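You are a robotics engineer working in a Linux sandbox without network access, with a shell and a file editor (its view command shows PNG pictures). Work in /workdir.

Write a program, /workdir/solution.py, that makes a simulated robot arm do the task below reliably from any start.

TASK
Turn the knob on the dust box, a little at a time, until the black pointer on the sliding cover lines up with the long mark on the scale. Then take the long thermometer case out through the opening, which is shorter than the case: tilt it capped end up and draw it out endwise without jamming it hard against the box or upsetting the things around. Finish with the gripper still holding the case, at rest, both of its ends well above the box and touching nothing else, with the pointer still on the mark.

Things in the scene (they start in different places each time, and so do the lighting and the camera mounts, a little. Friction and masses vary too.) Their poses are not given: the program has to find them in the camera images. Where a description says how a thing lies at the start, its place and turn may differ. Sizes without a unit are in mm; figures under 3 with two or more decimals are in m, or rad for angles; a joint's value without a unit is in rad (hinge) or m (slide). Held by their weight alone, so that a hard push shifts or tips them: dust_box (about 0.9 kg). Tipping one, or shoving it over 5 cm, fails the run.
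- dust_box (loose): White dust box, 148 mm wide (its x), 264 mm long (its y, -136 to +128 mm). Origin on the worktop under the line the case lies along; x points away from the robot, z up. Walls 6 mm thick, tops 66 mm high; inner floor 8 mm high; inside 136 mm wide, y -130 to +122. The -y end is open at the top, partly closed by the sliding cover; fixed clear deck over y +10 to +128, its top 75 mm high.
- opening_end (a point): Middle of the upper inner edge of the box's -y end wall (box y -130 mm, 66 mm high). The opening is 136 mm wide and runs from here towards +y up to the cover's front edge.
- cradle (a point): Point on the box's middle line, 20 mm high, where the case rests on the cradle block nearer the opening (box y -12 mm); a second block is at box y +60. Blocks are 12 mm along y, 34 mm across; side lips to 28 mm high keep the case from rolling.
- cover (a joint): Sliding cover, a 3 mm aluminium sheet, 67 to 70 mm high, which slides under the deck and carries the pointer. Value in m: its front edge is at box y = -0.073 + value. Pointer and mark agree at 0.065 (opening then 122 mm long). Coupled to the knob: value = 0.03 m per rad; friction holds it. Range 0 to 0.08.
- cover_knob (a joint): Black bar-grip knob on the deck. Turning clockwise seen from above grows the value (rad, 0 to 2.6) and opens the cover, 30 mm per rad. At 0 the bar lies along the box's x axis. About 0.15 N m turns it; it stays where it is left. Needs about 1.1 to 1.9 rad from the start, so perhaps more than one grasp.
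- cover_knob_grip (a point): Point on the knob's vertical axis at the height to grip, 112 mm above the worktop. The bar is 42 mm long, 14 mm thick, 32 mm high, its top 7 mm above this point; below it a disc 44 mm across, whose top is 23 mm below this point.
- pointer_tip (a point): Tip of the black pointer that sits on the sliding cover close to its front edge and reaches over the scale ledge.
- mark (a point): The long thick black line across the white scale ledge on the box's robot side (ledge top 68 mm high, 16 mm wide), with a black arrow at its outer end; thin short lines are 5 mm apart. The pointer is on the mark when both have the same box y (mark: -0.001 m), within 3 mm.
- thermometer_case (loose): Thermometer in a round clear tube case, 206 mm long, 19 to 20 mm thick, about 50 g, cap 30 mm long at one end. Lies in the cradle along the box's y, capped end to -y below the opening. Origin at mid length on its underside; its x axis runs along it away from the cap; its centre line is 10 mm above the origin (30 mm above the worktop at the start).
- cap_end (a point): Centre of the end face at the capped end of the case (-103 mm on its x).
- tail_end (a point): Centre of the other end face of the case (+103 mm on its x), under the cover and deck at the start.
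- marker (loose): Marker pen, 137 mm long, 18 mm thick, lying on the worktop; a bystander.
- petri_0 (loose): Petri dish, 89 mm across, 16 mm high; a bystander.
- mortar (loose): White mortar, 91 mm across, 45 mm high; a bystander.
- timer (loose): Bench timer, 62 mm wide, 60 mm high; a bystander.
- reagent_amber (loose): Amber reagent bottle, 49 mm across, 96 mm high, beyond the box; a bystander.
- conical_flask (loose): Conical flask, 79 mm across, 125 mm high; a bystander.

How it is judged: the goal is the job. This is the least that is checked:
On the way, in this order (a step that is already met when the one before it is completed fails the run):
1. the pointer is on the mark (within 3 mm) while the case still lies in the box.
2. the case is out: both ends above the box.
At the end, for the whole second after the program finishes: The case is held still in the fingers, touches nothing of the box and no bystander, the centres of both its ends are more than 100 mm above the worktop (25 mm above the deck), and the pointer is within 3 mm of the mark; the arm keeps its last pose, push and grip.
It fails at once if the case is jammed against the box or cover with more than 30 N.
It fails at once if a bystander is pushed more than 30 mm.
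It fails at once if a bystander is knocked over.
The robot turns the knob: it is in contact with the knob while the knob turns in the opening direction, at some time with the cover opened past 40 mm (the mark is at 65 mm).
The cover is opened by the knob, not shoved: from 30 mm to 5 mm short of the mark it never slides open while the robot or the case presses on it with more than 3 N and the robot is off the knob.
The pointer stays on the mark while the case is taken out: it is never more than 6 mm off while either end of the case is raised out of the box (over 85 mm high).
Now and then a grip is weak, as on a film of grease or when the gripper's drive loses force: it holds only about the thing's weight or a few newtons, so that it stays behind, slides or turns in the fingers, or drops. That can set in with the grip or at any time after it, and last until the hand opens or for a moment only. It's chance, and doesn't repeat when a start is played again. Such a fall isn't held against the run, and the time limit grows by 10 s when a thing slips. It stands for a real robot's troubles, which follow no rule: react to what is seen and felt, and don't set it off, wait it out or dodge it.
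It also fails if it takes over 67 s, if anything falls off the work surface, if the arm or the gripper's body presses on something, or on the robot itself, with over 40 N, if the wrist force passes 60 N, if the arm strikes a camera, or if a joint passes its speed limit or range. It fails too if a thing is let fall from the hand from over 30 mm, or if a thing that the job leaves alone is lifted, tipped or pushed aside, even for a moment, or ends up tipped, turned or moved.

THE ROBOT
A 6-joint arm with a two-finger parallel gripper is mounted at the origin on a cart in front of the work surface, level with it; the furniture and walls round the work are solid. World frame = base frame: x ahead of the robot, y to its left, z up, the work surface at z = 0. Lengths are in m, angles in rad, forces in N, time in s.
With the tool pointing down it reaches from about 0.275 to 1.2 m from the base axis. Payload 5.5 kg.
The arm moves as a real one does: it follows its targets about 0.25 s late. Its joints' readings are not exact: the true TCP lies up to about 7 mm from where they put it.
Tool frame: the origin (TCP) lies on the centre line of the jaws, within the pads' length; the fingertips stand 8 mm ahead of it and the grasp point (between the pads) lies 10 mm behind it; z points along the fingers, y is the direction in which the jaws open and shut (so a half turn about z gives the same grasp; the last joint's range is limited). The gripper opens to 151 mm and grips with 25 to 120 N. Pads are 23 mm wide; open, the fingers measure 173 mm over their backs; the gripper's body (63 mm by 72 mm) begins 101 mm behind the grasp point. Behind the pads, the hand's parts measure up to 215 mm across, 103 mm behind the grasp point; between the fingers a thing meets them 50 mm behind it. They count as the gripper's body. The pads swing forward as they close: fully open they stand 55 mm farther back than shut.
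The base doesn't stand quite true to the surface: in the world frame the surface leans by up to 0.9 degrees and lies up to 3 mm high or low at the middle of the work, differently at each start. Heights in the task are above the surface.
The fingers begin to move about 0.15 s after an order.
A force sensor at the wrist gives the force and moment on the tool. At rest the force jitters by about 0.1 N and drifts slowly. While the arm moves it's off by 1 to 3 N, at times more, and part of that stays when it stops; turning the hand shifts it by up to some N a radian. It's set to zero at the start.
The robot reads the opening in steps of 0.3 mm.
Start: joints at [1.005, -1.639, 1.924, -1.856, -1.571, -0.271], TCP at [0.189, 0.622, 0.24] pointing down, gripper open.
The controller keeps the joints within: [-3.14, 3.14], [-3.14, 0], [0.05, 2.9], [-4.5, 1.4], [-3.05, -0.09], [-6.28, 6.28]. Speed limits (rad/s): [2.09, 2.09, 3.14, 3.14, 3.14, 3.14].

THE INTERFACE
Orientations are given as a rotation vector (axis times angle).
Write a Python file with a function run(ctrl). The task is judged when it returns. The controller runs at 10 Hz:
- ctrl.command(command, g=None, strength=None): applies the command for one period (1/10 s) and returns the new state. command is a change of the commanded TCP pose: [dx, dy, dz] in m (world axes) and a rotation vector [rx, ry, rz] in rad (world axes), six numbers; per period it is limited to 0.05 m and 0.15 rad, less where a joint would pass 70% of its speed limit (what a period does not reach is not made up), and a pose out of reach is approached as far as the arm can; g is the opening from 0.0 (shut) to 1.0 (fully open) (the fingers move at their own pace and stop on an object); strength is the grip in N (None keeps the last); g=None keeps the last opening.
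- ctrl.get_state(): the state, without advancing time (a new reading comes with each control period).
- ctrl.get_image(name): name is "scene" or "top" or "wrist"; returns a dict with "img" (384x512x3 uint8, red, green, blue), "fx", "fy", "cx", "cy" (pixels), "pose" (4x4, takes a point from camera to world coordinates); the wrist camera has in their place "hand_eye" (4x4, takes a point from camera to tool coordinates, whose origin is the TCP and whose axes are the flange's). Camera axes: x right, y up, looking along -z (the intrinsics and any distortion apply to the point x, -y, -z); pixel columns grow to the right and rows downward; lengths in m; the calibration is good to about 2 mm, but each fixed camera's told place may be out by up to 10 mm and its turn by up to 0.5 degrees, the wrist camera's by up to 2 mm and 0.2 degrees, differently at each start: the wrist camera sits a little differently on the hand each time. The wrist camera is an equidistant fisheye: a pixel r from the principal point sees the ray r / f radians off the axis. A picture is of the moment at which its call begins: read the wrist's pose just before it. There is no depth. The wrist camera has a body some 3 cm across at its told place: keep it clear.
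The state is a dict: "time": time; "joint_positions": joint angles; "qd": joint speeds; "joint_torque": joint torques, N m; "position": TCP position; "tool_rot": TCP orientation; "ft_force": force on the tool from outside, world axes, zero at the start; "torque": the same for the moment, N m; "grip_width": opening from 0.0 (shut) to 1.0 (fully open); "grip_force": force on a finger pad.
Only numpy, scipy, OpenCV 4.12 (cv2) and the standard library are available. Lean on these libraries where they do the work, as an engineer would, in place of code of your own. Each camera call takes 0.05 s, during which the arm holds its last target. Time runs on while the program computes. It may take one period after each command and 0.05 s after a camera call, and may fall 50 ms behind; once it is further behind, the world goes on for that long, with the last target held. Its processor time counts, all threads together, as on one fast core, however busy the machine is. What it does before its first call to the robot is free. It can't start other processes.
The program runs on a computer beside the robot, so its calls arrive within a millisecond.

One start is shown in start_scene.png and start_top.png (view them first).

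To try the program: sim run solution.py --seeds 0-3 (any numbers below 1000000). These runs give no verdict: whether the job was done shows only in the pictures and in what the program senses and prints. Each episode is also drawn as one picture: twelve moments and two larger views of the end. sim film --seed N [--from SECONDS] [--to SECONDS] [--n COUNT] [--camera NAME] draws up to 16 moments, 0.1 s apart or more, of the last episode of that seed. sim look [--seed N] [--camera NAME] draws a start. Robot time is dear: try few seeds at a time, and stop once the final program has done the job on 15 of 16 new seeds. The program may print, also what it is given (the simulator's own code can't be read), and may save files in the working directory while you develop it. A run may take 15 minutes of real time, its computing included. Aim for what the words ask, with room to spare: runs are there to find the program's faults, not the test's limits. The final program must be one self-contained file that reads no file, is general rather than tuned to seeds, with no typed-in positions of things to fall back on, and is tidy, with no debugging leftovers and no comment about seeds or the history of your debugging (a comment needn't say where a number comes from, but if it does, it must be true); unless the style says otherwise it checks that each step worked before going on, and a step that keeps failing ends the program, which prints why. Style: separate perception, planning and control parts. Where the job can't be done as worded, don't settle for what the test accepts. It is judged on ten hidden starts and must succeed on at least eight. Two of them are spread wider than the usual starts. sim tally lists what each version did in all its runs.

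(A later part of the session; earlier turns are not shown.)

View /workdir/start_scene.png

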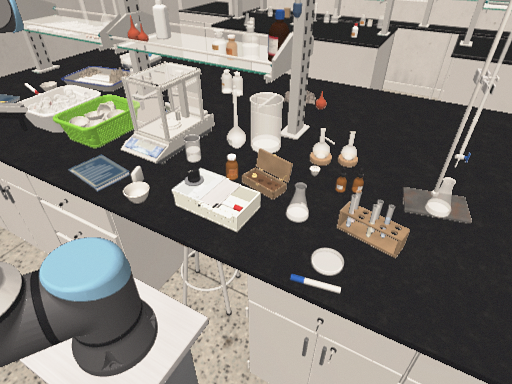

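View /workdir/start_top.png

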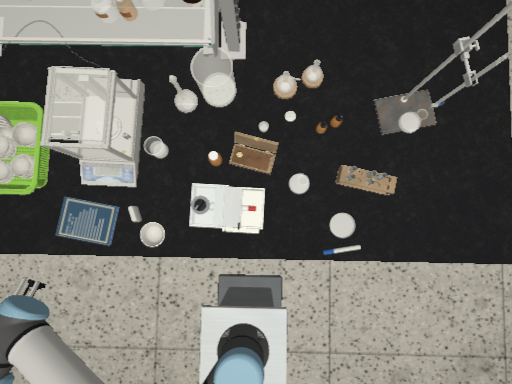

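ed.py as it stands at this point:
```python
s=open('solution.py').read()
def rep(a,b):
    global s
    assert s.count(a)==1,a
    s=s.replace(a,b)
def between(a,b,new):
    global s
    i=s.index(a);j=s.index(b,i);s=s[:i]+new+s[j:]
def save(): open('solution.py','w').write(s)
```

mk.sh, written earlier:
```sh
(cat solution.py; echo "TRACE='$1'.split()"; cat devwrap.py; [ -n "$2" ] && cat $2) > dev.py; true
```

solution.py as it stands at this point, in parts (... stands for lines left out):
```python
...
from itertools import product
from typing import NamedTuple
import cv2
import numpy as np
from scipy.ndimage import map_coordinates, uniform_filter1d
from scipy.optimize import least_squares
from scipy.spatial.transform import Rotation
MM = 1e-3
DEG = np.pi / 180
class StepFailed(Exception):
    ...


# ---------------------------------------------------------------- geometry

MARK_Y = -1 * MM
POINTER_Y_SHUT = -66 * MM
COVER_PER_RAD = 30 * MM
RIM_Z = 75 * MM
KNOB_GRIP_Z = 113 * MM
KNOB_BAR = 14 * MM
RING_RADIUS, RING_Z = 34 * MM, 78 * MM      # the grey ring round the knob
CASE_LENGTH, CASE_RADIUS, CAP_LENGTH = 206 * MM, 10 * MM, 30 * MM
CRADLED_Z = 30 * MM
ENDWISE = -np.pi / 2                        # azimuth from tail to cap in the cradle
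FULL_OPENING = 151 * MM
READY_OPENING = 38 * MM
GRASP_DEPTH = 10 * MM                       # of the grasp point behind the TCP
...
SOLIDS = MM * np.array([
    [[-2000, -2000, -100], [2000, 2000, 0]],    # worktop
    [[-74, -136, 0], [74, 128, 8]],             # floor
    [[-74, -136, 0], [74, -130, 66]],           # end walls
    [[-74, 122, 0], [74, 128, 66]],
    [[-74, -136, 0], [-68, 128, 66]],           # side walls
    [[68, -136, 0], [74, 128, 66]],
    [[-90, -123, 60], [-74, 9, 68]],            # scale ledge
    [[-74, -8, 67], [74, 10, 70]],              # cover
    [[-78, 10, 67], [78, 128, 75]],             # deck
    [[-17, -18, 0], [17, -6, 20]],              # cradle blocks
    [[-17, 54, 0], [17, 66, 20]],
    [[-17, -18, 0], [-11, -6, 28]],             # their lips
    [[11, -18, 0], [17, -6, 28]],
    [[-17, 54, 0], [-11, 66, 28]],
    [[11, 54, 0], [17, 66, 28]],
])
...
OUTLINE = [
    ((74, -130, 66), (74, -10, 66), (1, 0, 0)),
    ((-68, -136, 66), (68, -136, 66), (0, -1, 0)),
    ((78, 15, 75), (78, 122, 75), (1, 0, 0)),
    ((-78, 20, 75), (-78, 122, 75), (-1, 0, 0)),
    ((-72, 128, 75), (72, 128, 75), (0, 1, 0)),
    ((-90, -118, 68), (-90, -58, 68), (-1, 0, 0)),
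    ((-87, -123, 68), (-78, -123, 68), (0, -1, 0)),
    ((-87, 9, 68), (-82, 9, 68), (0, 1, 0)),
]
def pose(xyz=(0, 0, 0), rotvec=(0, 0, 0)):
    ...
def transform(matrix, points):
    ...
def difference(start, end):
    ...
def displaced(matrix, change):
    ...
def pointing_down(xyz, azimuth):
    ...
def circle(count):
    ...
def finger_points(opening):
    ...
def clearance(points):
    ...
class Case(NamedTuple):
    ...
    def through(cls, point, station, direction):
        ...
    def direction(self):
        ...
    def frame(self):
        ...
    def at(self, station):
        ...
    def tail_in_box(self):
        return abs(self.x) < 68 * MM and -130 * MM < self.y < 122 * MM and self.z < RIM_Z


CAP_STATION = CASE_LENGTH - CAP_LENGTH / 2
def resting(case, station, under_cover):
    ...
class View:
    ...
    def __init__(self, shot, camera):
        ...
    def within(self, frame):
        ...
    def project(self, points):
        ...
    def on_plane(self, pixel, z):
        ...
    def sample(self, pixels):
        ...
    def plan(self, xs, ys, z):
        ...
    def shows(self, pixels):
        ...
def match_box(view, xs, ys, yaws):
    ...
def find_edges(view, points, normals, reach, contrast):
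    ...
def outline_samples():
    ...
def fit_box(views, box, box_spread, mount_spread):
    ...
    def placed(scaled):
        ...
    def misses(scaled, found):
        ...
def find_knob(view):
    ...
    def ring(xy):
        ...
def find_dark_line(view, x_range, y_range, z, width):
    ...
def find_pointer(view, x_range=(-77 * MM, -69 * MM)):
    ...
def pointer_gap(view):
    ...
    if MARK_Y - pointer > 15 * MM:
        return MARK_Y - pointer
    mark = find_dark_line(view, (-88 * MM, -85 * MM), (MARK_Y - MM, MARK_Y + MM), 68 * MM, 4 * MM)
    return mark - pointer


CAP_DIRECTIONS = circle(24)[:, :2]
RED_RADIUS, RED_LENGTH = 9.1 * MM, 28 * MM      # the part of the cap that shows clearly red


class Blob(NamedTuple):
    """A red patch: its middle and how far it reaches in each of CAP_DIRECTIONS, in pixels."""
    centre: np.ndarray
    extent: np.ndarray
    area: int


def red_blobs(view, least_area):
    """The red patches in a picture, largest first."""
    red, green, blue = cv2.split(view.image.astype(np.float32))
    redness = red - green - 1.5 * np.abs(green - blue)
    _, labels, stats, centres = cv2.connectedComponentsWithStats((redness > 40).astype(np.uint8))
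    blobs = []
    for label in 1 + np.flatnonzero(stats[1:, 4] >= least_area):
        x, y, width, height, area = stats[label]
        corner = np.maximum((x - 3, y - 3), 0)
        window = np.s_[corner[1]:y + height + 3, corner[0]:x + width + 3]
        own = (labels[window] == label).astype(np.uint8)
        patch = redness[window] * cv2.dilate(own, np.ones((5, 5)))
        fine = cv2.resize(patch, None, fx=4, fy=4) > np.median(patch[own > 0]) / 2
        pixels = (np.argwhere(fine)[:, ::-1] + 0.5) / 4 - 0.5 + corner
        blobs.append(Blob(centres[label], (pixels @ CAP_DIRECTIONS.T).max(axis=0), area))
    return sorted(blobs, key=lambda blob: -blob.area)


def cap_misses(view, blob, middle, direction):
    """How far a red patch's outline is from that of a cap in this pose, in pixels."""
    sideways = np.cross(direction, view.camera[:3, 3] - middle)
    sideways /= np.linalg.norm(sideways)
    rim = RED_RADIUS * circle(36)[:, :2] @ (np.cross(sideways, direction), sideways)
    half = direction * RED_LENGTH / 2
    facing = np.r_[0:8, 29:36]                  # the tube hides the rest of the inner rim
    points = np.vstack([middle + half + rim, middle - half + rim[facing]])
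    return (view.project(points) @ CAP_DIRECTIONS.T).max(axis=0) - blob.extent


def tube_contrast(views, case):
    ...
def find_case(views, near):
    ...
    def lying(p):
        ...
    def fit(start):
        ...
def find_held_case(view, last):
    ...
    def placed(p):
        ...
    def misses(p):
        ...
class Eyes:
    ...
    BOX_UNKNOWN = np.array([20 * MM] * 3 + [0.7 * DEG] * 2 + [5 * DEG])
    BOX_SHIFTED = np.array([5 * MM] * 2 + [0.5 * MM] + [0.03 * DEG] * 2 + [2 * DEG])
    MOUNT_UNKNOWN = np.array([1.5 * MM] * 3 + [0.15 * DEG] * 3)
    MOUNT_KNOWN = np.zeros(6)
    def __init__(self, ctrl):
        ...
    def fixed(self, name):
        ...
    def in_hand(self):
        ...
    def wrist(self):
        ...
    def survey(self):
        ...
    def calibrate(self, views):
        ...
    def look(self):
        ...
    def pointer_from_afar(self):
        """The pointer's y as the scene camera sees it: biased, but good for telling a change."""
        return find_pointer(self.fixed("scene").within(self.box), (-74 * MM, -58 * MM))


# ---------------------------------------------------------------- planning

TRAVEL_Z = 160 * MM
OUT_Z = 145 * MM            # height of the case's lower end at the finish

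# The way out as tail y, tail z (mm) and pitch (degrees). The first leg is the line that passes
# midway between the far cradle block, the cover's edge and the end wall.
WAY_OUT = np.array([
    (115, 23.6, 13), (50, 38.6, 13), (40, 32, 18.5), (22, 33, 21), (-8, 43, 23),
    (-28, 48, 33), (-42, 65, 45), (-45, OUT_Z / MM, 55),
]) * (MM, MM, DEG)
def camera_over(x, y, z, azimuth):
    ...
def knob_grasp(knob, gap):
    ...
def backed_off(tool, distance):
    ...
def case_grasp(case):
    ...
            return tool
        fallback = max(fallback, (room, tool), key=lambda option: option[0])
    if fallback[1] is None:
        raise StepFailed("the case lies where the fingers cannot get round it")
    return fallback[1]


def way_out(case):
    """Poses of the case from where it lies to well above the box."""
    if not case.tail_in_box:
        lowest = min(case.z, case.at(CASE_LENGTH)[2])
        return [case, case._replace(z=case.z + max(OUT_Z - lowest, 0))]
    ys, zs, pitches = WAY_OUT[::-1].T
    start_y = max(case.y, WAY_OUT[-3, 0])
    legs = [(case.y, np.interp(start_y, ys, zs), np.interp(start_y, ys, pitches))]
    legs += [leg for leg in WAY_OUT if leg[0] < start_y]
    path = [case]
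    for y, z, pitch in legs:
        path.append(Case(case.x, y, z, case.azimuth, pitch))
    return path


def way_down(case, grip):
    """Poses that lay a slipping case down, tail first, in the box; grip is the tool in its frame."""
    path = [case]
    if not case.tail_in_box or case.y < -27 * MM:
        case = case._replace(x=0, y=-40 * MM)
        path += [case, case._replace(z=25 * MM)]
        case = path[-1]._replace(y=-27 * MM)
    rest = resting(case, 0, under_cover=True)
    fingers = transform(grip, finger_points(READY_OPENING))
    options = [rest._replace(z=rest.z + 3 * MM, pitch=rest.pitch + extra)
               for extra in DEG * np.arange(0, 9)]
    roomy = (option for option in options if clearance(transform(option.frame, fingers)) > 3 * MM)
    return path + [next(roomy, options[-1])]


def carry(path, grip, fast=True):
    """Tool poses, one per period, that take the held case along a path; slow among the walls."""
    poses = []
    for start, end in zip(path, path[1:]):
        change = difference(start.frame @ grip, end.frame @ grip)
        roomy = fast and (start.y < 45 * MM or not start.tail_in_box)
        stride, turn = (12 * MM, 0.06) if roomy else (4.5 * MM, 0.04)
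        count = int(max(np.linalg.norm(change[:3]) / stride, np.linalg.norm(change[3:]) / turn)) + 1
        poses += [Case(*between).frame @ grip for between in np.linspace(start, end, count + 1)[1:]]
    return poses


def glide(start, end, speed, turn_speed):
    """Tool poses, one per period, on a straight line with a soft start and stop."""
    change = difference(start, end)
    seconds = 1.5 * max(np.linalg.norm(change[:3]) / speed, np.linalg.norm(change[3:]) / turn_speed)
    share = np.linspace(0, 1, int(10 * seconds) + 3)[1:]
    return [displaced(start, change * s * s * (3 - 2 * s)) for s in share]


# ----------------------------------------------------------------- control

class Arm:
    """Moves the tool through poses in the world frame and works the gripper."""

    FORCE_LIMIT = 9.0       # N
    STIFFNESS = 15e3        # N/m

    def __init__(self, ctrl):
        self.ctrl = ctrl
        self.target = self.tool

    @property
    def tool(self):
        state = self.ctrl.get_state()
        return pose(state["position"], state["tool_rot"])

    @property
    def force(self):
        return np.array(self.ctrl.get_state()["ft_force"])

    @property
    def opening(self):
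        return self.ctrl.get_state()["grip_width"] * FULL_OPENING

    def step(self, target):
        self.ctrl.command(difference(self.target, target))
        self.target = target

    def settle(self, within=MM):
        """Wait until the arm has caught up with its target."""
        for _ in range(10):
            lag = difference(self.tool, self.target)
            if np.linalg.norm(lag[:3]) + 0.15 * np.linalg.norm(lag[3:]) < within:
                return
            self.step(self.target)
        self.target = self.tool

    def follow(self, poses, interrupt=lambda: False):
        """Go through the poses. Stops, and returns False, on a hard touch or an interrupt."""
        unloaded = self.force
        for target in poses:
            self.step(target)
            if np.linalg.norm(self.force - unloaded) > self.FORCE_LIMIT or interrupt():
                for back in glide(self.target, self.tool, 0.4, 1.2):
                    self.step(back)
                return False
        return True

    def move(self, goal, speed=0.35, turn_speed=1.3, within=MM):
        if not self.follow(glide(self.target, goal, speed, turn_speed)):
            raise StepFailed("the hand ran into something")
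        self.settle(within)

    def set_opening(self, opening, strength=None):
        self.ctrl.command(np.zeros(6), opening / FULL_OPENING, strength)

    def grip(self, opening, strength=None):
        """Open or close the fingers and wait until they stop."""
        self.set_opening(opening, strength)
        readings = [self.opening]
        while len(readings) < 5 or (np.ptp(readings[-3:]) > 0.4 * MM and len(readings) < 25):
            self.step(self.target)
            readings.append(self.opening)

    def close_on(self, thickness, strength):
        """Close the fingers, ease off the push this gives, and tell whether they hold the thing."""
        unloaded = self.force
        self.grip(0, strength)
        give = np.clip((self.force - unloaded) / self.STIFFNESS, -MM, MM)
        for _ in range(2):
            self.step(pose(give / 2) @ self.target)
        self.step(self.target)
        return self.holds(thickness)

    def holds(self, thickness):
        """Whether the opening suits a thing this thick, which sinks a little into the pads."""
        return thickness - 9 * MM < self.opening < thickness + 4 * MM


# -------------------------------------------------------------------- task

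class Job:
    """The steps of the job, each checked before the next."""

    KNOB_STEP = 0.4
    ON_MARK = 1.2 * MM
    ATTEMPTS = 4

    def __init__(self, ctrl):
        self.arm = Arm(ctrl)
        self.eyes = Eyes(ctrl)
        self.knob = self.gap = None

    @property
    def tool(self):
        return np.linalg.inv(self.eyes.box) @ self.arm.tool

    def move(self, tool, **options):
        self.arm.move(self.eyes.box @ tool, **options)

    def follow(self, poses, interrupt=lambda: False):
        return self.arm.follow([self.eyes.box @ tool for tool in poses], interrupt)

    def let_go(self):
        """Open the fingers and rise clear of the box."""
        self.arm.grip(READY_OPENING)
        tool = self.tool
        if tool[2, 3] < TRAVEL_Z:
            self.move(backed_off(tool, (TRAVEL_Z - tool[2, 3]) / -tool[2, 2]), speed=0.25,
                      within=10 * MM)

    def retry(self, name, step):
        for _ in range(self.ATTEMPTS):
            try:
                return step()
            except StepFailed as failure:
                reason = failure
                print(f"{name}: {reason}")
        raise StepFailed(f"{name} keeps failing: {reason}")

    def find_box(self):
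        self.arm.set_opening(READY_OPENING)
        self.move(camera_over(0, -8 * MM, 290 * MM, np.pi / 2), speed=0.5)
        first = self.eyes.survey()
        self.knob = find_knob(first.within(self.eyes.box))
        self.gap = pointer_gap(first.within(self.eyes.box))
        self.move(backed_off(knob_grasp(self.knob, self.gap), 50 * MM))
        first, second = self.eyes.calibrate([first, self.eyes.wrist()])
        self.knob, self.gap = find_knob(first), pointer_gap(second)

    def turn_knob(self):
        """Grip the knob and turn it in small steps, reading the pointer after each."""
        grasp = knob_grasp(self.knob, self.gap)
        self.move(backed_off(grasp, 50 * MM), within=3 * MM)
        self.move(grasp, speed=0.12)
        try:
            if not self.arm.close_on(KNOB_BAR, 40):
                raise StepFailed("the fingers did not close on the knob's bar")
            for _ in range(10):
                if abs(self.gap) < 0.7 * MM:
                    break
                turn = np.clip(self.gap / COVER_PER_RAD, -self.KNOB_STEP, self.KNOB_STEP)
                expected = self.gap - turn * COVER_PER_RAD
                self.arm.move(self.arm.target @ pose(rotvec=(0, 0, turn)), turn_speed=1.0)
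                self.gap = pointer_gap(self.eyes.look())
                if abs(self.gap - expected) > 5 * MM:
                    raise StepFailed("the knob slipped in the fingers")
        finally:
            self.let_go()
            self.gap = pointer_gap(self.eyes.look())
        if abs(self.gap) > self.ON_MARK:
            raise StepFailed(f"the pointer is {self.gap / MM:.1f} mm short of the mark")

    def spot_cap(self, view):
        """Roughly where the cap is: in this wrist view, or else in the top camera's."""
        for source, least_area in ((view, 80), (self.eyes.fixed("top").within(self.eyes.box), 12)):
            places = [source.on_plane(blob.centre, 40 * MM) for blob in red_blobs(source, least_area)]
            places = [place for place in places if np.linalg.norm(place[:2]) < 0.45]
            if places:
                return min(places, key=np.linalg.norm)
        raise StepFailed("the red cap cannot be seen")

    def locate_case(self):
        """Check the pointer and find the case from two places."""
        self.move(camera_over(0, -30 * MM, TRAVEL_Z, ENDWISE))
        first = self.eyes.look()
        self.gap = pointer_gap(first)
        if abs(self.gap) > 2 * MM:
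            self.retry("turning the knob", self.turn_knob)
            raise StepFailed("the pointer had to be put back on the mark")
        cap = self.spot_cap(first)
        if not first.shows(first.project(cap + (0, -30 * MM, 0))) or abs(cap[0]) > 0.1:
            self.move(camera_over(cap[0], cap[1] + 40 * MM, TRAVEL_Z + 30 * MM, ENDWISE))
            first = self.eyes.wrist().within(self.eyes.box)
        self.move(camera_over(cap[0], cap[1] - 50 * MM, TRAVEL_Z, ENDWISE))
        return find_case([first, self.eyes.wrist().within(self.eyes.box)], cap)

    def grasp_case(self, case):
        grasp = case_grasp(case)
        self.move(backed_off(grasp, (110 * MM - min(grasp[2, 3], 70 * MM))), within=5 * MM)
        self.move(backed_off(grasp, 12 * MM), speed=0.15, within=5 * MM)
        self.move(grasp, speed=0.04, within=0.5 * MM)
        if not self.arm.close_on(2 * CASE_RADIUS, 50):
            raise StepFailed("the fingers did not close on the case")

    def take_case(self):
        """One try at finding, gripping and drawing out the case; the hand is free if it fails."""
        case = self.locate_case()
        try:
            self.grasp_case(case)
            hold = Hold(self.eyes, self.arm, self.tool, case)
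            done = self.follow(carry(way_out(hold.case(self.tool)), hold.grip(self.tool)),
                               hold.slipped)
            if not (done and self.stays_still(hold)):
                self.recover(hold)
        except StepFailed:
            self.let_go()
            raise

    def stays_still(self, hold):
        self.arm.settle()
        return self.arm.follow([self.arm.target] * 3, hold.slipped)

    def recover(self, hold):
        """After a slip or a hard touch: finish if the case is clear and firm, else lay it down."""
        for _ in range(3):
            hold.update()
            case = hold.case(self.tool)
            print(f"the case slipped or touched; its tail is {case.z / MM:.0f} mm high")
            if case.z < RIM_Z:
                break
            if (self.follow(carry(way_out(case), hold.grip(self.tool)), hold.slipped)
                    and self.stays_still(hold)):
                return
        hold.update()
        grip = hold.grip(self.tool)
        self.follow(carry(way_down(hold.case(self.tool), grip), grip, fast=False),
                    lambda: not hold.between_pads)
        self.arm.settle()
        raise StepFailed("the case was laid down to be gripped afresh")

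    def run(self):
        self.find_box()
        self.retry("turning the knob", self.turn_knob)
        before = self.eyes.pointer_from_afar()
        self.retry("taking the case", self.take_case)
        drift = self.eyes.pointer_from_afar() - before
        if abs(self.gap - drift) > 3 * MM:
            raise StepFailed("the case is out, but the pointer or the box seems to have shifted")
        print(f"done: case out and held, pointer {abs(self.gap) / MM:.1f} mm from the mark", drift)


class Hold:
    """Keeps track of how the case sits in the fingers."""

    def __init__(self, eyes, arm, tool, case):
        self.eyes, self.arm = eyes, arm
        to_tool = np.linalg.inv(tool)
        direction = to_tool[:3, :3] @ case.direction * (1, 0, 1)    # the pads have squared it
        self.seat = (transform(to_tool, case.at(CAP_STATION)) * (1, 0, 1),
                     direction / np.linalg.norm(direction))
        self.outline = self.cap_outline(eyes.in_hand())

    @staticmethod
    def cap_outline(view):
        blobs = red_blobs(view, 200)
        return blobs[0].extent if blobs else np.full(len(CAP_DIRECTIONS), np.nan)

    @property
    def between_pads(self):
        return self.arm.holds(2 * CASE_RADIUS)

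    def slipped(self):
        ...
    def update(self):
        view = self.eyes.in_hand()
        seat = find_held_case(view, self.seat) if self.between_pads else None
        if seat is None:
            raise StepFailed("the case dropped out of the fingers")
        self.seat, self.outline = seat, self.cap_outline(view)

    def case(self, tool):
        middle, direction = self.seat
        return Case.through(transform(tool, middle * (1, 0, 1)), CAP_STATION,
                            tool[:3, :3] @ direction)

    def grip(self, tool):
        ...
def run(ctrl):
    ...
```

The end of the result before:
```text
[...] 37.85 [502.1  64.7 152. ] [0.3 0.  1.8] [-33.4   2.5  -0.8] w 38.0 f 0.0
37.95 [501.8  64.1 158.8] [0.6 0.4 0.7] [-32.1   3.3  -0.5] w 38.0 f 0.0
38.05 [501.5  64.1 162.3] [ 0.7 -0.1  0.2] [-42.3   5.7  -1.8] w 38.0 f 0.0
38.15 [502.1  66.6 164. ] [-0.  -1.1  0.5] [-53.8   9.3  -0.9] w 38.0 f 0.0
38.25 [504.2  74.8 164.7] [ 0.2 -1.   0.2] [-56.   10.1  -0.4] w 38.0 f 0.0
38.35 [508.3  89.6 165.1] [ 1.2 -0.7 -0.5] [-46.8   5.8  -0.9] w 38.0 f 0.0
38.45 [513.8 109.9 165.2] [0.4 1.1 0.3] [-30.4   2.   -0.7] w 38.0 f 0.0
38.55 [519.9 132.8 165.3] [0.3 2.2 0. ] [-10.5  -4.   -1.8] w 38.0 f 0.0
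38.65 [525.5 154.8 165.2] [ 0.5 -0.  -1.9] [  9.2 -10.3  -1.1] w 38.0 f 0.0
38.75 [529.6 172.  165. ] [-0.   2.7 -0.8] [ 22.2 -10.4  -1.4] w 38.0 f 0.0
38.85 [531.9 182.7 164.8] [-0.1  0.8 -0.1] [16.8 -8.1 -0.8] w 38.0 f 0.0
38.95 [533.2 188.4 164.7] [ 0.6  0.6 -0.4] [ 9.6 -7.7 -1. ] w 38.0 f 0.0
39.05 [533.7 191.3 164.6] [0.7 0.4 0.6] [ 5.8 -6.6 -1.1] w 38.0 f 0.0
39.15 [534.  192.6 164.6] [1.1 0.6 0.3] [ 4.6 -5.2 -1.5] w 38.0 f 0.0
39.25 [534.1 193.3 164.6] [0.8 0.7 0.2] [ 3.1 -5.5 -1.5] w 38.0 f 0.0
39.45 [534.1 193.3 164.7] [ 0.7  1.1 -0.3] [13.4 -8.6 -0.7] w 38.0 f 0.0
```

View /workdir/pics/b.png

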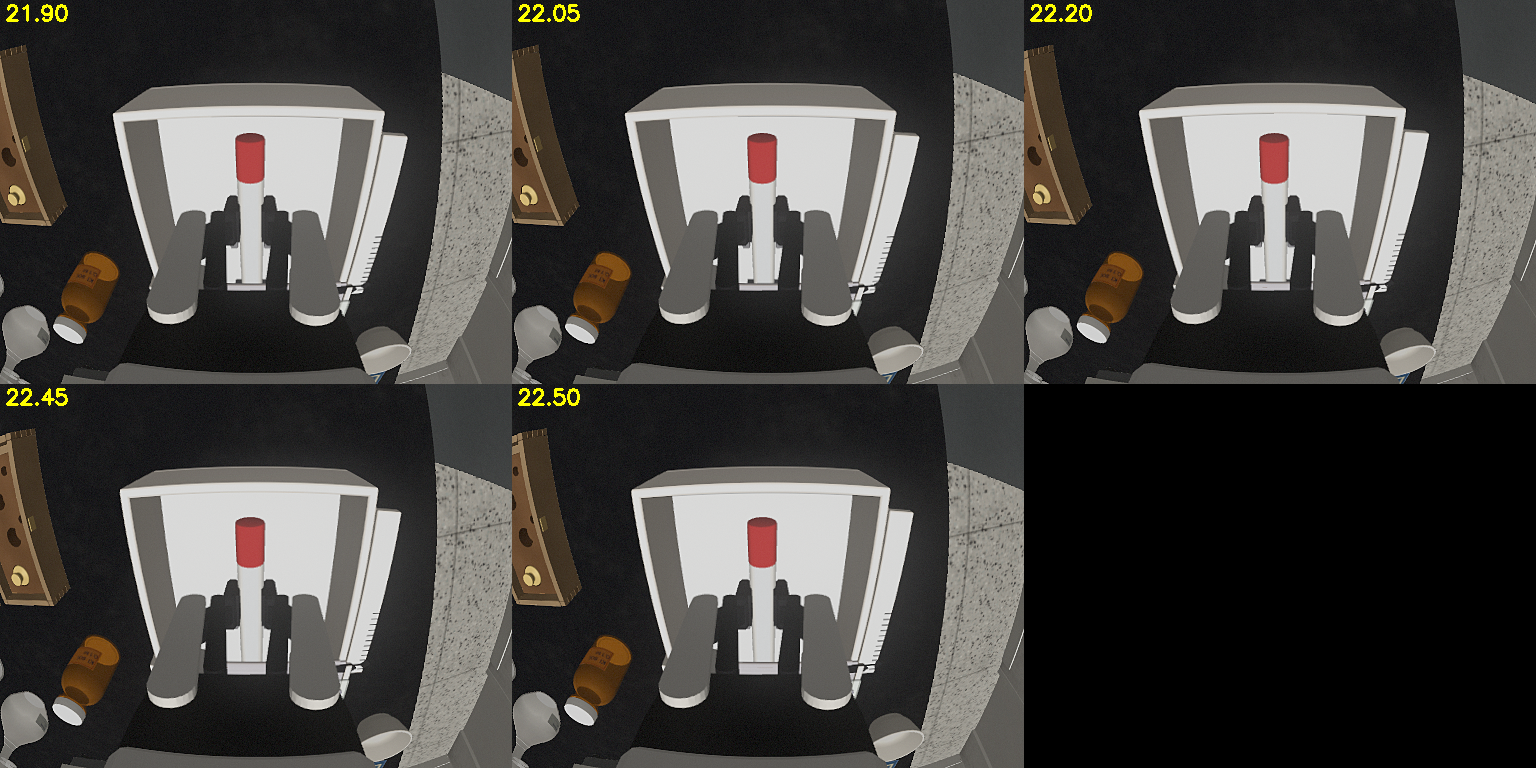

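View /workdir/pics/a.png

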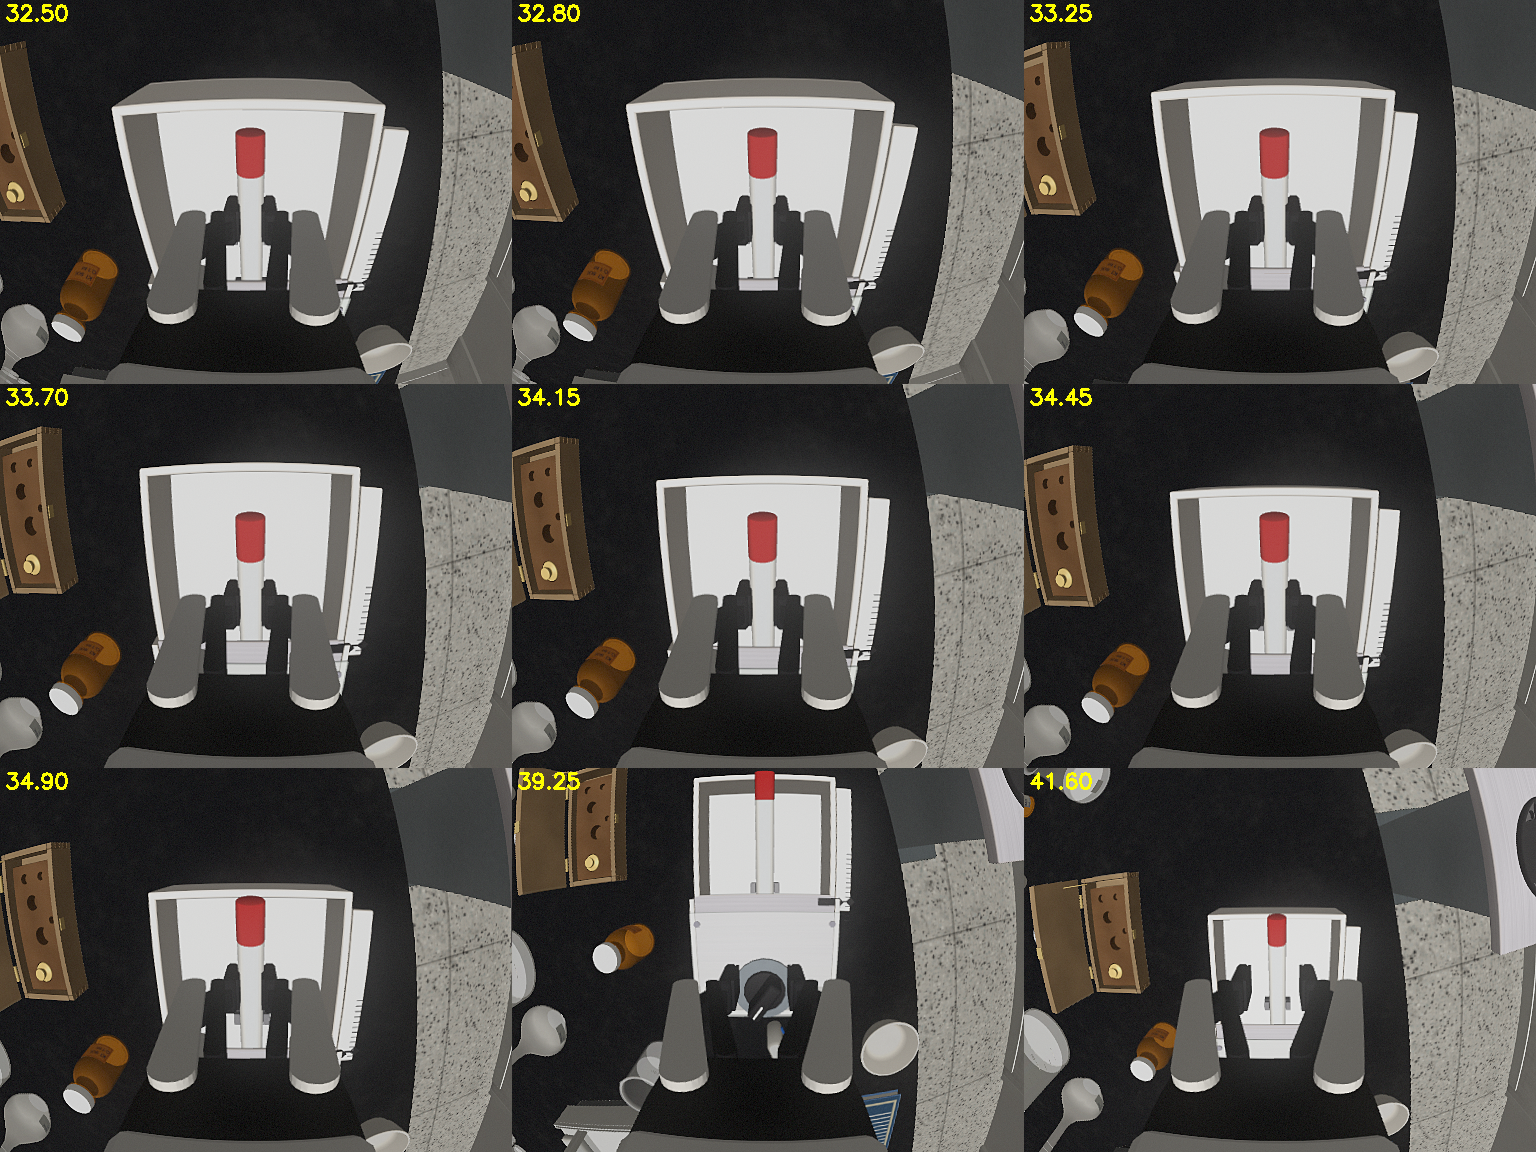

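```bash
cd /workdir; cat > t3.py <<'E'
import solution as S
from solution import *
import pickle,glob
np.set_printoptions(precision=1,suppress=True,linewidth=200)
tiles=[]
for fn in sorted(glob.glob('data/r_*.pkl')):
    log,imgs=pickle.load(open(fn,'rb'))
    H=[(s,f) for n,s,f in imgs if n=='wrist' and s['grip_force']>45 and s['time']<33]
    if not H: continue
    E=np.array([red_blobs(View(f,f['hand_eye']),200)[0].extent for s,f in H])
    print(fn,len(H),np.abs(E-E[0]).max(1).max())
    for s,f in (H[0],H[len(H)//2],H[-1]):
        r,g,b=cv2.split(f['img'].astype('f4'));red=r-g-1.5*abs(g-b)
        c=red_blobs(View(f,f['hand_eye']),200)[0].centre.astype(int)
        if f is H[0][1]: print('   ',red[c[1]-29:c[1]-12,c[0]])
        tiles.append(cv2.resize(f['img'][c[1]-35:c[1]+35,c[0]-25:c[0]+25,::-1],None,fx=4,fy=4))
cv2.imwrite('pics/a.png',np.vstack([np.hstack(tiles[i::3]) for i in range(3)]))
E
python3 t3.py
```

View /workdir/pics/a.png

```text
data/r_167677.pkl 58 1.2410254037844197
    [ -7.5 -10.   -8.5 -14.  -10.   60.5  89.5  81.5  79.5  76.   78.   80.5  81.5  78.5  79.  103.5 139. ]
data/r_167746.pkl 57 1.5
    [-24.  -24.  -25.  -34.   42.   38.5  44.   42.   48.   52.5  53.5  58.   62.   65.5  92.5  98.   90.5]
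data/r_169524.pkl 47 1.2547744556067357
    [-17.  -18.  -17.  -20.  -32.   79.   76.   73.5  77.5  81.5  81.5  79.   73.5  83.  116.5 140.  152. ]
data/r_169663.pkl 47 1.2374368670764397
    [ -7.5  -7.   -7.5  -9.5 -18.5  53.   77.5  63.   82.5  80.   79.5  92.   99.5  94.5 122.  129.5 135.5]
data/r_169796.pkl 48 1.1600401101159434
    [-11.   -8.5 -12.5 -14.  -11.   50.5  74.5  78.5  78.5  71.   83.   75.5  82.   81.   75.  112.5 146. ]
data/r_170307.pkl 9 6.75
    [  0.   -1.5  -1.5  -3.5  -8.5  42.   44.5  43.   47.   47.   50.   56.5  51.   60.5  76.5 100.5 113. ]
data/r_170776.pkl 48 1.4820508075688679
    [  0.5   3.   -2.   -4.   -6.   73.   76.   75.5  66.   80.5  82.5  79.   87.5  92.  105.5 140.5 135. ]
data/r_170881.pkl 49 1.4142135623731065
    [ -3.   -2.    0.5  -4.    2.   26.5  77.   78.   73.5  84.   83.   86.   82.5  89.5  91.5 128.  140.5]
```

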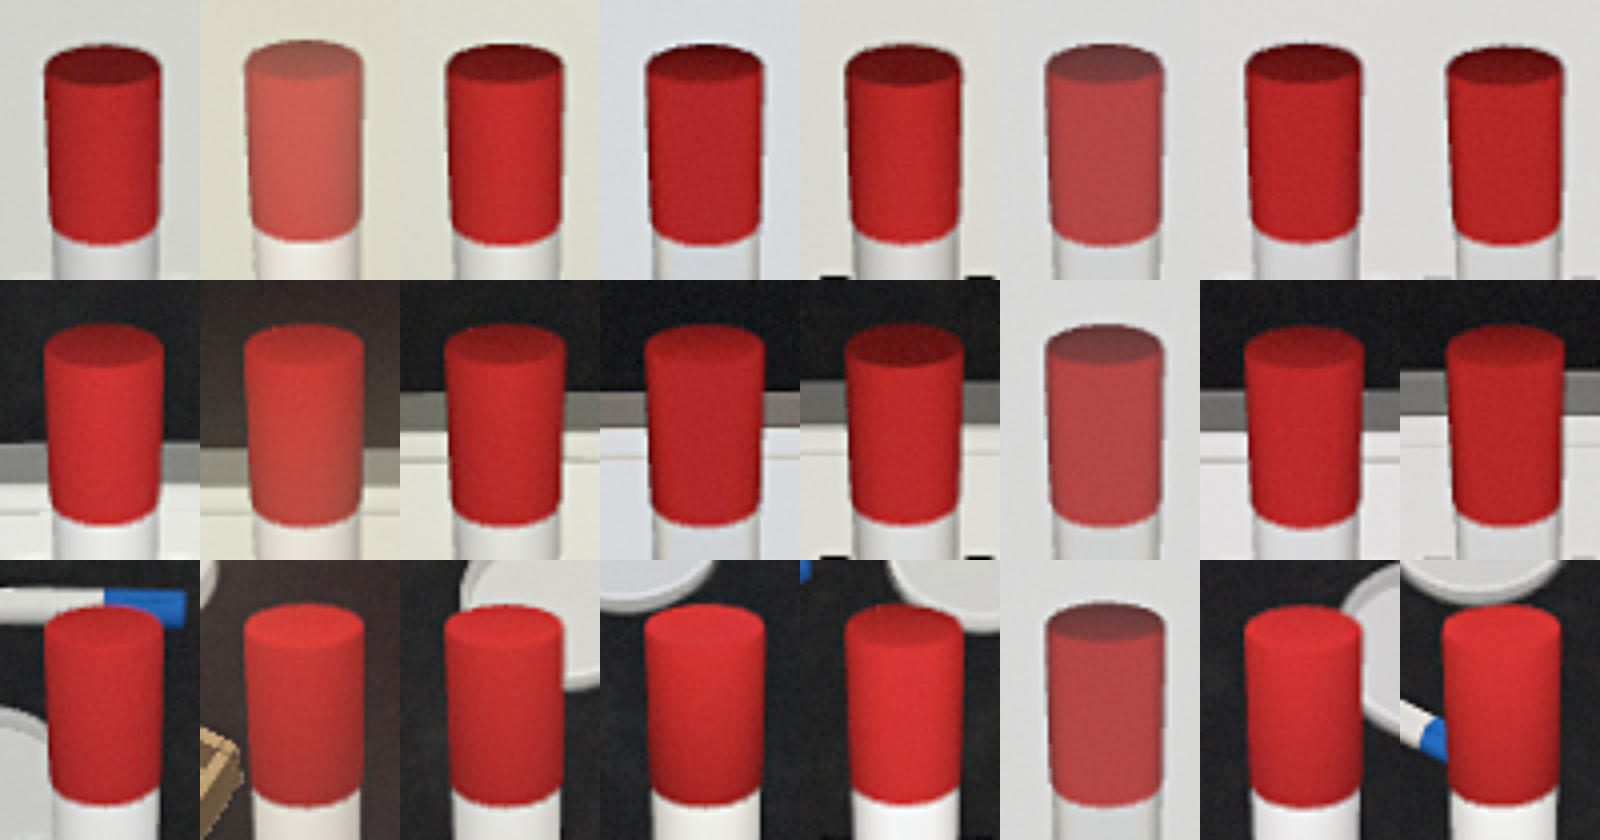

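```bash
cd /workdir; python3 - <<'E'
from ed import *
between('def red_blobs','def cap_misses','''def red_blobs(view, least_area):
    """The red patches in a picture, largest first, each with its shaded parts."""
    red, green, blue = cv2.split(view.image.astype(np.float32))
    redness = red - green - 1.5 * np.abs(green - blue)
    _, labels, stats, centres = cv2.connectedComponentsWithStats((redness > 22).astype(np.uint8))
    vivid = np.bincount(labels[redness > 50], minlength=len(stats))
    blobs = []
    for label in np.flatnonzero(vivid >= least_area):
        x, y, width, height, area = stats[label]
        corner = np.maximum((x - 3, y - 3), 0)
        window = np.s_[corner[1]:y + height + 3, corner[0]:x + width + 3]
        own = cv2.morphologyEx((labels[window] == label).astype(np.uint8), cv2.MORPH_OPEN,
                               np.ones((2, 2)))
        patch = redness[window] * cv2.dilate(own, np.ones((3, 3)))
        fine = cv2.resize(patch, None, fx=4, fy=4) > 0.25 * np.median(patch[own > 0])
        pixels = (np.argwhere(fine)[:, ::-1] + 0.5) / 4 - 0.5 + corner
        blobs.append(Blob(centres[label], (pixels @ CAP_DIRECTIONS.T).max(axis=0), area))
    return sorted(blobs, key=lambda blob: -blob.area)


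''')
rep('''        own = cv2.morphologyEx((labels[window] == label).astype(np.uint8), cv2.MORPH_OPEN,
                               np.ones((2, 2)))
''','''        own = (labels[window] == label).astype(np.uint8)
''')
save()
E
python3 t3.py | grep data; cat > t4.py <<'E'
import solution as S
from solution import *
import pickle,glob
np.set_printoptions(precision=1,suppress=True,linewidth=200)
d=np.array([np.cos(15*DEG),0,-np.sin(15*DEG)])
for fn in sorted(glob.glob('data/r_*.pkl')):
    log,imgs=pickle.load(open(fn,'rb'))
    H=[View(f,f['hand_eye']) for n,s,f in imgs if n=='wrist' and s['grip_force']>45 and s['time']<33]
    if not H: continue
    B=[red_blobs(v,200)[0] for v in H[::5]]
    def f(p):
        S.RED_RADIUS,S.RED_LENGTH=p[2:4]
        return np.concatenate([cap_misses(H[0],b,np.array([0,p[1],-.005])+d*p[0],d) for b in B])
    r=least_squares(f,[.048,0,.01,.03],x_scale=MM);print(fn,r.x*1e3,r.fun.std().round(2))
    S.RED_RADIUS,S.RED_LENGTH=.0099,.0298
    o=[find_held_case(v,(np.array([0,0,-.005])+d*r.x[0],d)) for v in H[::8]]
    print('   ',np.array([np.arcsin(-b[2])/DEG for a,b in o]),np.array([a[2] for a,b in o])*1e3,(-5-d[0]*0+d[2]*r.x[0]*1e3).round(1))
E
python3 t4.py
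```

```text
data/r_167677.pkl 58 1.1160254037844481
data/r_167746.pkl 57 1.332531754730553
data/r_169524.pkl 47 1.2074072828613112
data/r_169663.pkl 47 1.0606601717798299
data/r_169796.pkl 48 1.0306305875647013
data/r_170307.pkl 9 5.2825624603747485
data/r_170776.pkl 48 1.207531754730553
data/r_170881.pkl 49 1.2374368670764397
data/r_167677.pkl [45.  -0.4  9.7 29. ] 0.31
    [16.1 15.  15.3 16.6 13.6 14.4 14.3 15.4] [-10.3  -9.9 -10.  -12.6 -13.4 -13.9 -13.7 -12.1] -16.6
data/r_167746.pkl [48.8 -2.2  9.7 29.3] 0.36
    [15.8 16.4 16.4 16.1 14.  14.5 14.5 14.3] [-10.6 -11.4 -11.4 -14.4 -15.3 -15.6 -15.7 -15.7] -17.6
data/r_169524.pkl [50.3 -0.8  9.7 29. ] 0.32
    [15.7 16.6 15.8 14.5 12.9 14.3] [-10.7 -11.2 -11.4 -13.8 -14.8 -15.2] -18.0
data/r_169663.pkl [51.  -0.1  9.6 28.9] 0.29
    [15.2 15.6 15.9 14.5 13.5 13.2] [-10.2 -11.  -11.  -13.  -14.  -14. ] -18.2
data/r_169796.pkl [44.2 -0.3  9.7 29. ] 0.31
    [15.8 15.3 16.1 16.1 13.4 12.9] [ -9.6  -9.3  -9.4 -12.4 -12.7 -13.1] -16.4
data/r_170307.pkl [51.3 -0.7  9.5 29.1] 1.85
    [16.4 16.4] [-12. -13.] -18.3
data/r_170776.pkl [46.1 -0.3  9.7 29. ] 0.31
    [16.  16.5 16.  16.6 14.7 14.7] [-10.2 -10.8 -10.8 -13.7 -14.3 -14.5] -16.9
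data/r_170881.pkl [45.6 -1.4  9.7 29. ] 0.31
    [13.8 14.4 14.7 15.3 12.9 15.7 13.4] [ -9.7 -10.5 -10.4 -13.3 -13.7 -13.1 -13.8] -16.8
```

```bash
cd /workdir; python3 - <<'E'
from ed import *
rep("9.1 * MM, 28 * MM      # the part of the cap that shows clearly red","9.7 * MM, 29 * MM      # the part of the cap that shows red")
rep('''        return abs(self.x) < 68 * MM and -130 * MM < self.y < 122 * MM and self.z < RIM_Z
''','''        return abs(self.x) < 68 * MM and -130 * MM < self.y < 122 * MM and self.z < 68 * MM

    @property
    def tail_under_cover(self):
        return self.tail_in_box and self.y > -22 * MM
''')
rep("RIM_Z = 75 * MM\n","")
between('def way_out','def glide','''def way_out(case):
    """Poses of the case from where it lies, or hangs, to well above the box."""
    cap_z = case.at(CASE_LENGTH)[2]
    if not case.tail_in_box:
        return [case, case._replace(z=case.z + max(OUT_Z - min(case.z, cap_z), 0))]
    if case.tail_under_cover:
        y = case.y if cap_z > 66 * MM else max(case.y, 86 * MM)     # the cap must pass the end wall
        ys, zs, pitches = WAY_OUT[::-1].T
        legs = [(y, np.interp(y, ys, zs), np.interp(y, ys, pitches)), *WAY_OUT[WAY_OUT[:, 0] < y]]
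    else:
        legs = [(min(y, case.y), max(z, case.z), max(pitch, case.pitch))
                for y, z, pitch in WAY_OUT[-2:]]
    return [case] + [case._replace(y=y, z=z, pitch=pitch) for y, z, pitch in legs]


def way_down(case, grip):
    """Poses that bring a slipping case, tail first, to just above a resting place in the box."""
    path = [case]
    if not case.tail_under_cover:
        over_opening = case._replace(x=0, y=-42 * MM)
        path += [over_opening, over_opening._replace(z=min(case.z, 28 * MM))]
        case = path[-1]._replace(y=-27 * MM)
    rest = resting(case, 0, under_cover=True)
    fingers = transform(grip, finger_points(READY_OPENING))
    z = min(case.z, rest.z + 7 * MM)
    for spare in MM * np.arange(12, 36, 3):
        cap_z = min(case.at(CASE_LENGTH)[2], rest.at(CASE_LENGTH)[2] + spare)
        lowered = case._replace(z=z, pitch=np.arcsin((cap_z - z) / CASE_LENGTH))
        if clearance(transform(lowered.frame, fingers)) > 4 * MM:
            break
    return path + [lowered]


def carry(path, grip, slowest=4.5 * MM):
    """Tool poses, one per period, that take the held case along a path; slow near the box."""
    poses = []
    for start, end in zip(path, path[1:]):
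        change = difference(start.frame @ grip, end.frame @ grip)
        leaving = start.y < 45 * MM and end.z >= start.z
        stride = 12 * MM if leaving or not start.tail_in_box and not end.tail_in_box else slowest
        length = max(np.linalg.norm(change[:3]), 0.2 * np.linalg.norm(change[3:]))
        shares = np.linspace(start, end, int(length / stride) + 2)[1:]
        poses += [Case(*between).frame @ grip for between in shares]
    return poses


''')
between('    def step(self, target)','    def settle','''    def step(self, target):
        """One period towards a pose, within what the controller accepts."""
        change = difference(self.target, target)
        change /= max(1, np.linalg.norm(change[:3]) / 0.049, np.linalg.norm(change[3:]) / 0.149)
        self.ctrl.command(change)
        self.target = displaced(self.target, change)

''')
between('    def follow(self, poses, interrupt=lambda: False):\n        """Go','    def move(self, goal','''    def follow(self, poses, interrupt=lambda: False, force_limit=9.0):
        """Go through the poses and settle. On an interrupt stops, and on a touch also gives way,
        and returns False."""
        unloaded = self.force
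        for target in poses:
            self.step(target)
            push = self.force - unloaded
            touched = np.linalg.norm(push) > force_limit
            if touched or interrupt():
                retreat = pose(3 * MM * push / np.linalg.norm(push) if touched else (0, 0, 0))
                halt = retreat @ self.tool
                for _ in range(3):
                    self.step(halt)
                return False
        return True

''')
rep('''Go through the poses and settle. On an interrupt stops, and on a touch also gives way,
        and returns False."""''','''Go through the poses. Halts on an interrupt, backs off from a touch; False if so."""''')
rep("    FORCE_LIMIT = 9.0       # N\n","")
rep('''    def follow(self, poses, interrupt=lambda: False):
        return self.arm.follow([self.eyes.box @ tool for tool in poses], interrupt)
''','''    def follow(self, poses, interrupt, **options):
        return self.arm.follow([self.eyes.box @ tool for tool in poses], interrupt, **options)
''')
between('    def locate_case','    def grasp_case','''    def locate_case(self):
        """Check the pointer, and find the case from two places side by side."""
        self.move(camera_over(-35 * MM, -70 * MM, VIEW_Z, ENDWISE), within=2 * MM)
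        first = self.eyes.look()
        self.gap = pointer_gap(first)
        if abs(self.gap) > 2 * MM:
            self.retry("turning the knob", self.turn_knob)
            raise StepFailed("the pointer had to be put back on the mark")
        cap = self.spot_cap(first)
        if first.shows(first.project(cap + 35 * MM * circle(8))).all() and abs(cap[0]) < 70 * MM:
            self.move(camera_over(45 * MM, -70 * MM, VIEW_Z, ENDWISE), within=2 * MM)
        else:
            self.move(camera_over(cap[0] - 40 * MM, cap[1] + 20 * MM, VIEW_Z, ENDWISE))
            first = self.eyes.wrist().within(self.eyes.box)
            self.move(camera_over(cap[0] + 40 * MM, cap[1] + 20 * MM, VIEW_Z, ENDWISE))
        return find_case([first, self.eyes.wrist().within(self.eyes.box)], cap)

''')
rep("TRAVEL_Z = 160 * MM\n","TRAVEL_Z = 160 * MM\nVIEW_Z = 190 * MM\n")
between('    def take_case','    def run(self)','''    def take_case(self):
        """One try at finding, gripping and drawing out the case; the hand is free if it fails."""
        case = self.locate_case()
        try:
            self.grasp_case(case)
            hold = Hold(self.eyes, self.arm, self.tool, case)
            if not (self.draw_out(hold, hold.slipped) and hold.stays_still()):
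                self.recover(hold)
        except StepFailed:
            self.let_go()
            raise

    def draw_out(self, hold, interrupt):
        tool = self.tool
        return self.follow(carry(way_out(hold.case(tool)), hold.grip(tool)), interrupt)

    def recover(self, hold):
        """After a slip or a touch: go on if the case is past the cover and comes to rest in the
        fingers, else lay it down."""
        for _ in range(3):
            hold.update()
            case = hold.case(self.tool)
            print(f"the case slipped or touched something; its tail is {case.z / MM:.0f} mm high")
            if case.tail_under_cover or not hold.comes_to_rest():
                break
            if self.draw_out(hold, hold.lost) and hold.stays_still():
                return
        hold.update()
        tool = self.tool
        grip = hold.grip(tool)
        self.follow(carry(way_down(hold.case(tool), grip), grip, slowest=2.5 * MM), hold.lost,
                    force_limit=4.0)
        self.arm.settle()
        raise StepFailed("the case was laid down to be gripped afresh")

''')
between('    @property\n    def between_pads','    def case(self, tool)','''    def lost(self):
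        return not self.arm.holds(2 * CASE_RADIUS)

    def slipped(self):
        change = np.abs(self.cap_outline(self.eyes.in_hand()) - self.outline).max()
        return self.lost() or not change < 3.0

    def stays_still(self):
        self.arm.settle()
        return self.arm.follow([self.arm.target] * 3, self.slipped)

    def comes_to_rest(self):
        for _ in range(6):
            if self.stays_still():
                return True
            self.update()
        return False

    def update(self):
        view = self.eyes.in_hand()
        seat = None if self.lost() else find_held_case(view, self.seat)
        if seat is None:
            raise StepFailed("the case dropped out of the fingers")
        self.seat, self.outline = seat, self.cap_outline(view)

''')
rep('from the mark", drift)','from the mark")')
save()
E
cat > inj.py <<'E'

# ---- injected grip faults: (period after the case grasp, opening mm, duration in periods or None)
import json
_plan=json.load(open('inj.json'))
_cmd=Rec.command
def _command(s,c,g=None,strength=None):
    if not hasattr(s,'n'):
        s.n=None; s.used=False
        i=0
        while True:
            try: os.close(os.open('data/lock%d'%i,os.O_CREAT|os.O_EXCL)); break
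            except FileExistsError: i+=1
        s.plan=_plan[i%len(_plan)]; print('PLAN',s.plan)
    if strength==50 and not s.used: s.n=0; s.used=True
    elif s.n is not None:
        s.n+=1; at,w,dur=s.plan
        if g is not None: s.n=None
        elif s.n==at+8: g=w/151; print('  inject at',s.get_state()['time'])
        elif dur and s.n==at+8+dur: g=0
    return _cmd(s,c,g,strength)
Rec.command=_command
E
echo '[[13,30,3],[28,30,3],[38,30,3],[46,30,3]]' > inj.json; rm -f data/lock*; bash mk.sh "find_case case_grasp find_held_case" inj.py; sim run dev.py --seeds 8-11
```

```text
seed 8: ran (43.56 s, 0.11 s of it while the program computed)
  peaks (forces smoothed over 0.04 s; joint_speed as a share of its limit): {'wrist_N': 8.51, 'joint_speed': 0.47}
  printed:
    PLAN [13, 30, 3]
      18.9 find_case Case [  0. 102.  30. -90.   0.]
      18.9 case_grasp T [  0.  -39.7  25.2][180.  15. -90.]
      inject at 24.9
      25.6 find_held_case [54.02  0.91 30.38] | [926.49   0.   376.33]
    the case slipped or touched something; its tail is 102 mm high
    taking the case: the case dropped out of the fingers
      30.0 find_case Case [  0.   93.7  30.  -90.    0. ]
      30.1 case_grasp T [  0.  -40.   25.2][180.  15. -90.]
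    done: case out and held, pointer 0.1 mm from the mark
    data/r_175067.pkl
seed 9: ran (42.02 s, 0.07 s of it while the program computed)
  peaks (forces smoothed over 0.04 s; joint_speed as a share of its limit): {'wrist_N': 8.88, 'joint_speed': 0.52}
  printed:
    PLAN [28, 30, 3]
      18.8 find_case Case [  0. 109.  30. -90.   0.]
      18.8 case_grasp T [  0.  -40.7  25.2][180.  15. -90.]
      inject at 26.95
      27.6 find_held_case [34.85  0.68 -8.43] | [ 944.05    0.   -329.79]
    the case slipped or touched something; its tail is 15 mm high
      27.6 find_held_case [34.94  0.59 -8.29] | [ 946.88    0.   -321.59]
    taking the case: the case was laid down to be gripped afresh
      31.7 find_case Case [ -0.9  48.7  18.  -89.7  18. ]
      31.7 case_grasp T [ -0.4 -49.2  44.9][180.    0.  -89.7]
    done: case out and held, pointer 1.3 mm from the mark
    data/r_175122.pkl
seed 10: ran (42.67 s, 0.07 s of it while the program computed)
  peaks (forces smoothed over 0.04 s; joint_speed as a share of its limit): {'wrist_N': 12.77, 'joint_speed': 0.55}
  printed:
    PLAN [46, 30, 3]
      17.8 find_case Case [  0.   98.1  30.  -90.    0. ]
      17.8 case_grasp T [  0.  -39.6  25.2][180.  15. -90.]
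      inject at 28.7
      29.4 find_held_case None
    taking the case: the case dropped out of the fingers
      34.5 find_case Case [  -0.8 -149.1   10.   -87.8    0. ]
      34.5 case_grasp T [   3.2 -252.    13. ][180.     0.   -87.76]
    done: case out and held, pointer 0.8 mm from the mark
    data/r_174846.pkl
seed 11: ran (16.4 s)
  peaks (forces smoothed over 0.04 s; joint_speed as a share of its limit): {'wrist_N': 7.32, 'joint_speed': 0.51}
  printed:
    PLAN [38, 30, 3]
    stopped: the pointer or the mark cannot be seen
    data/r_173786.pkl
seed 8 drawn, picture: /workdir/pics/film_17_8.png
seed 9 drawn, picture: /workdir/pics/film_17_9.png
seed 10 drawn, picture: /workdir/pics/film_17_10.png
seed 11 drawn, picture: /workdir/pics/film_17_11.png
4 run
```

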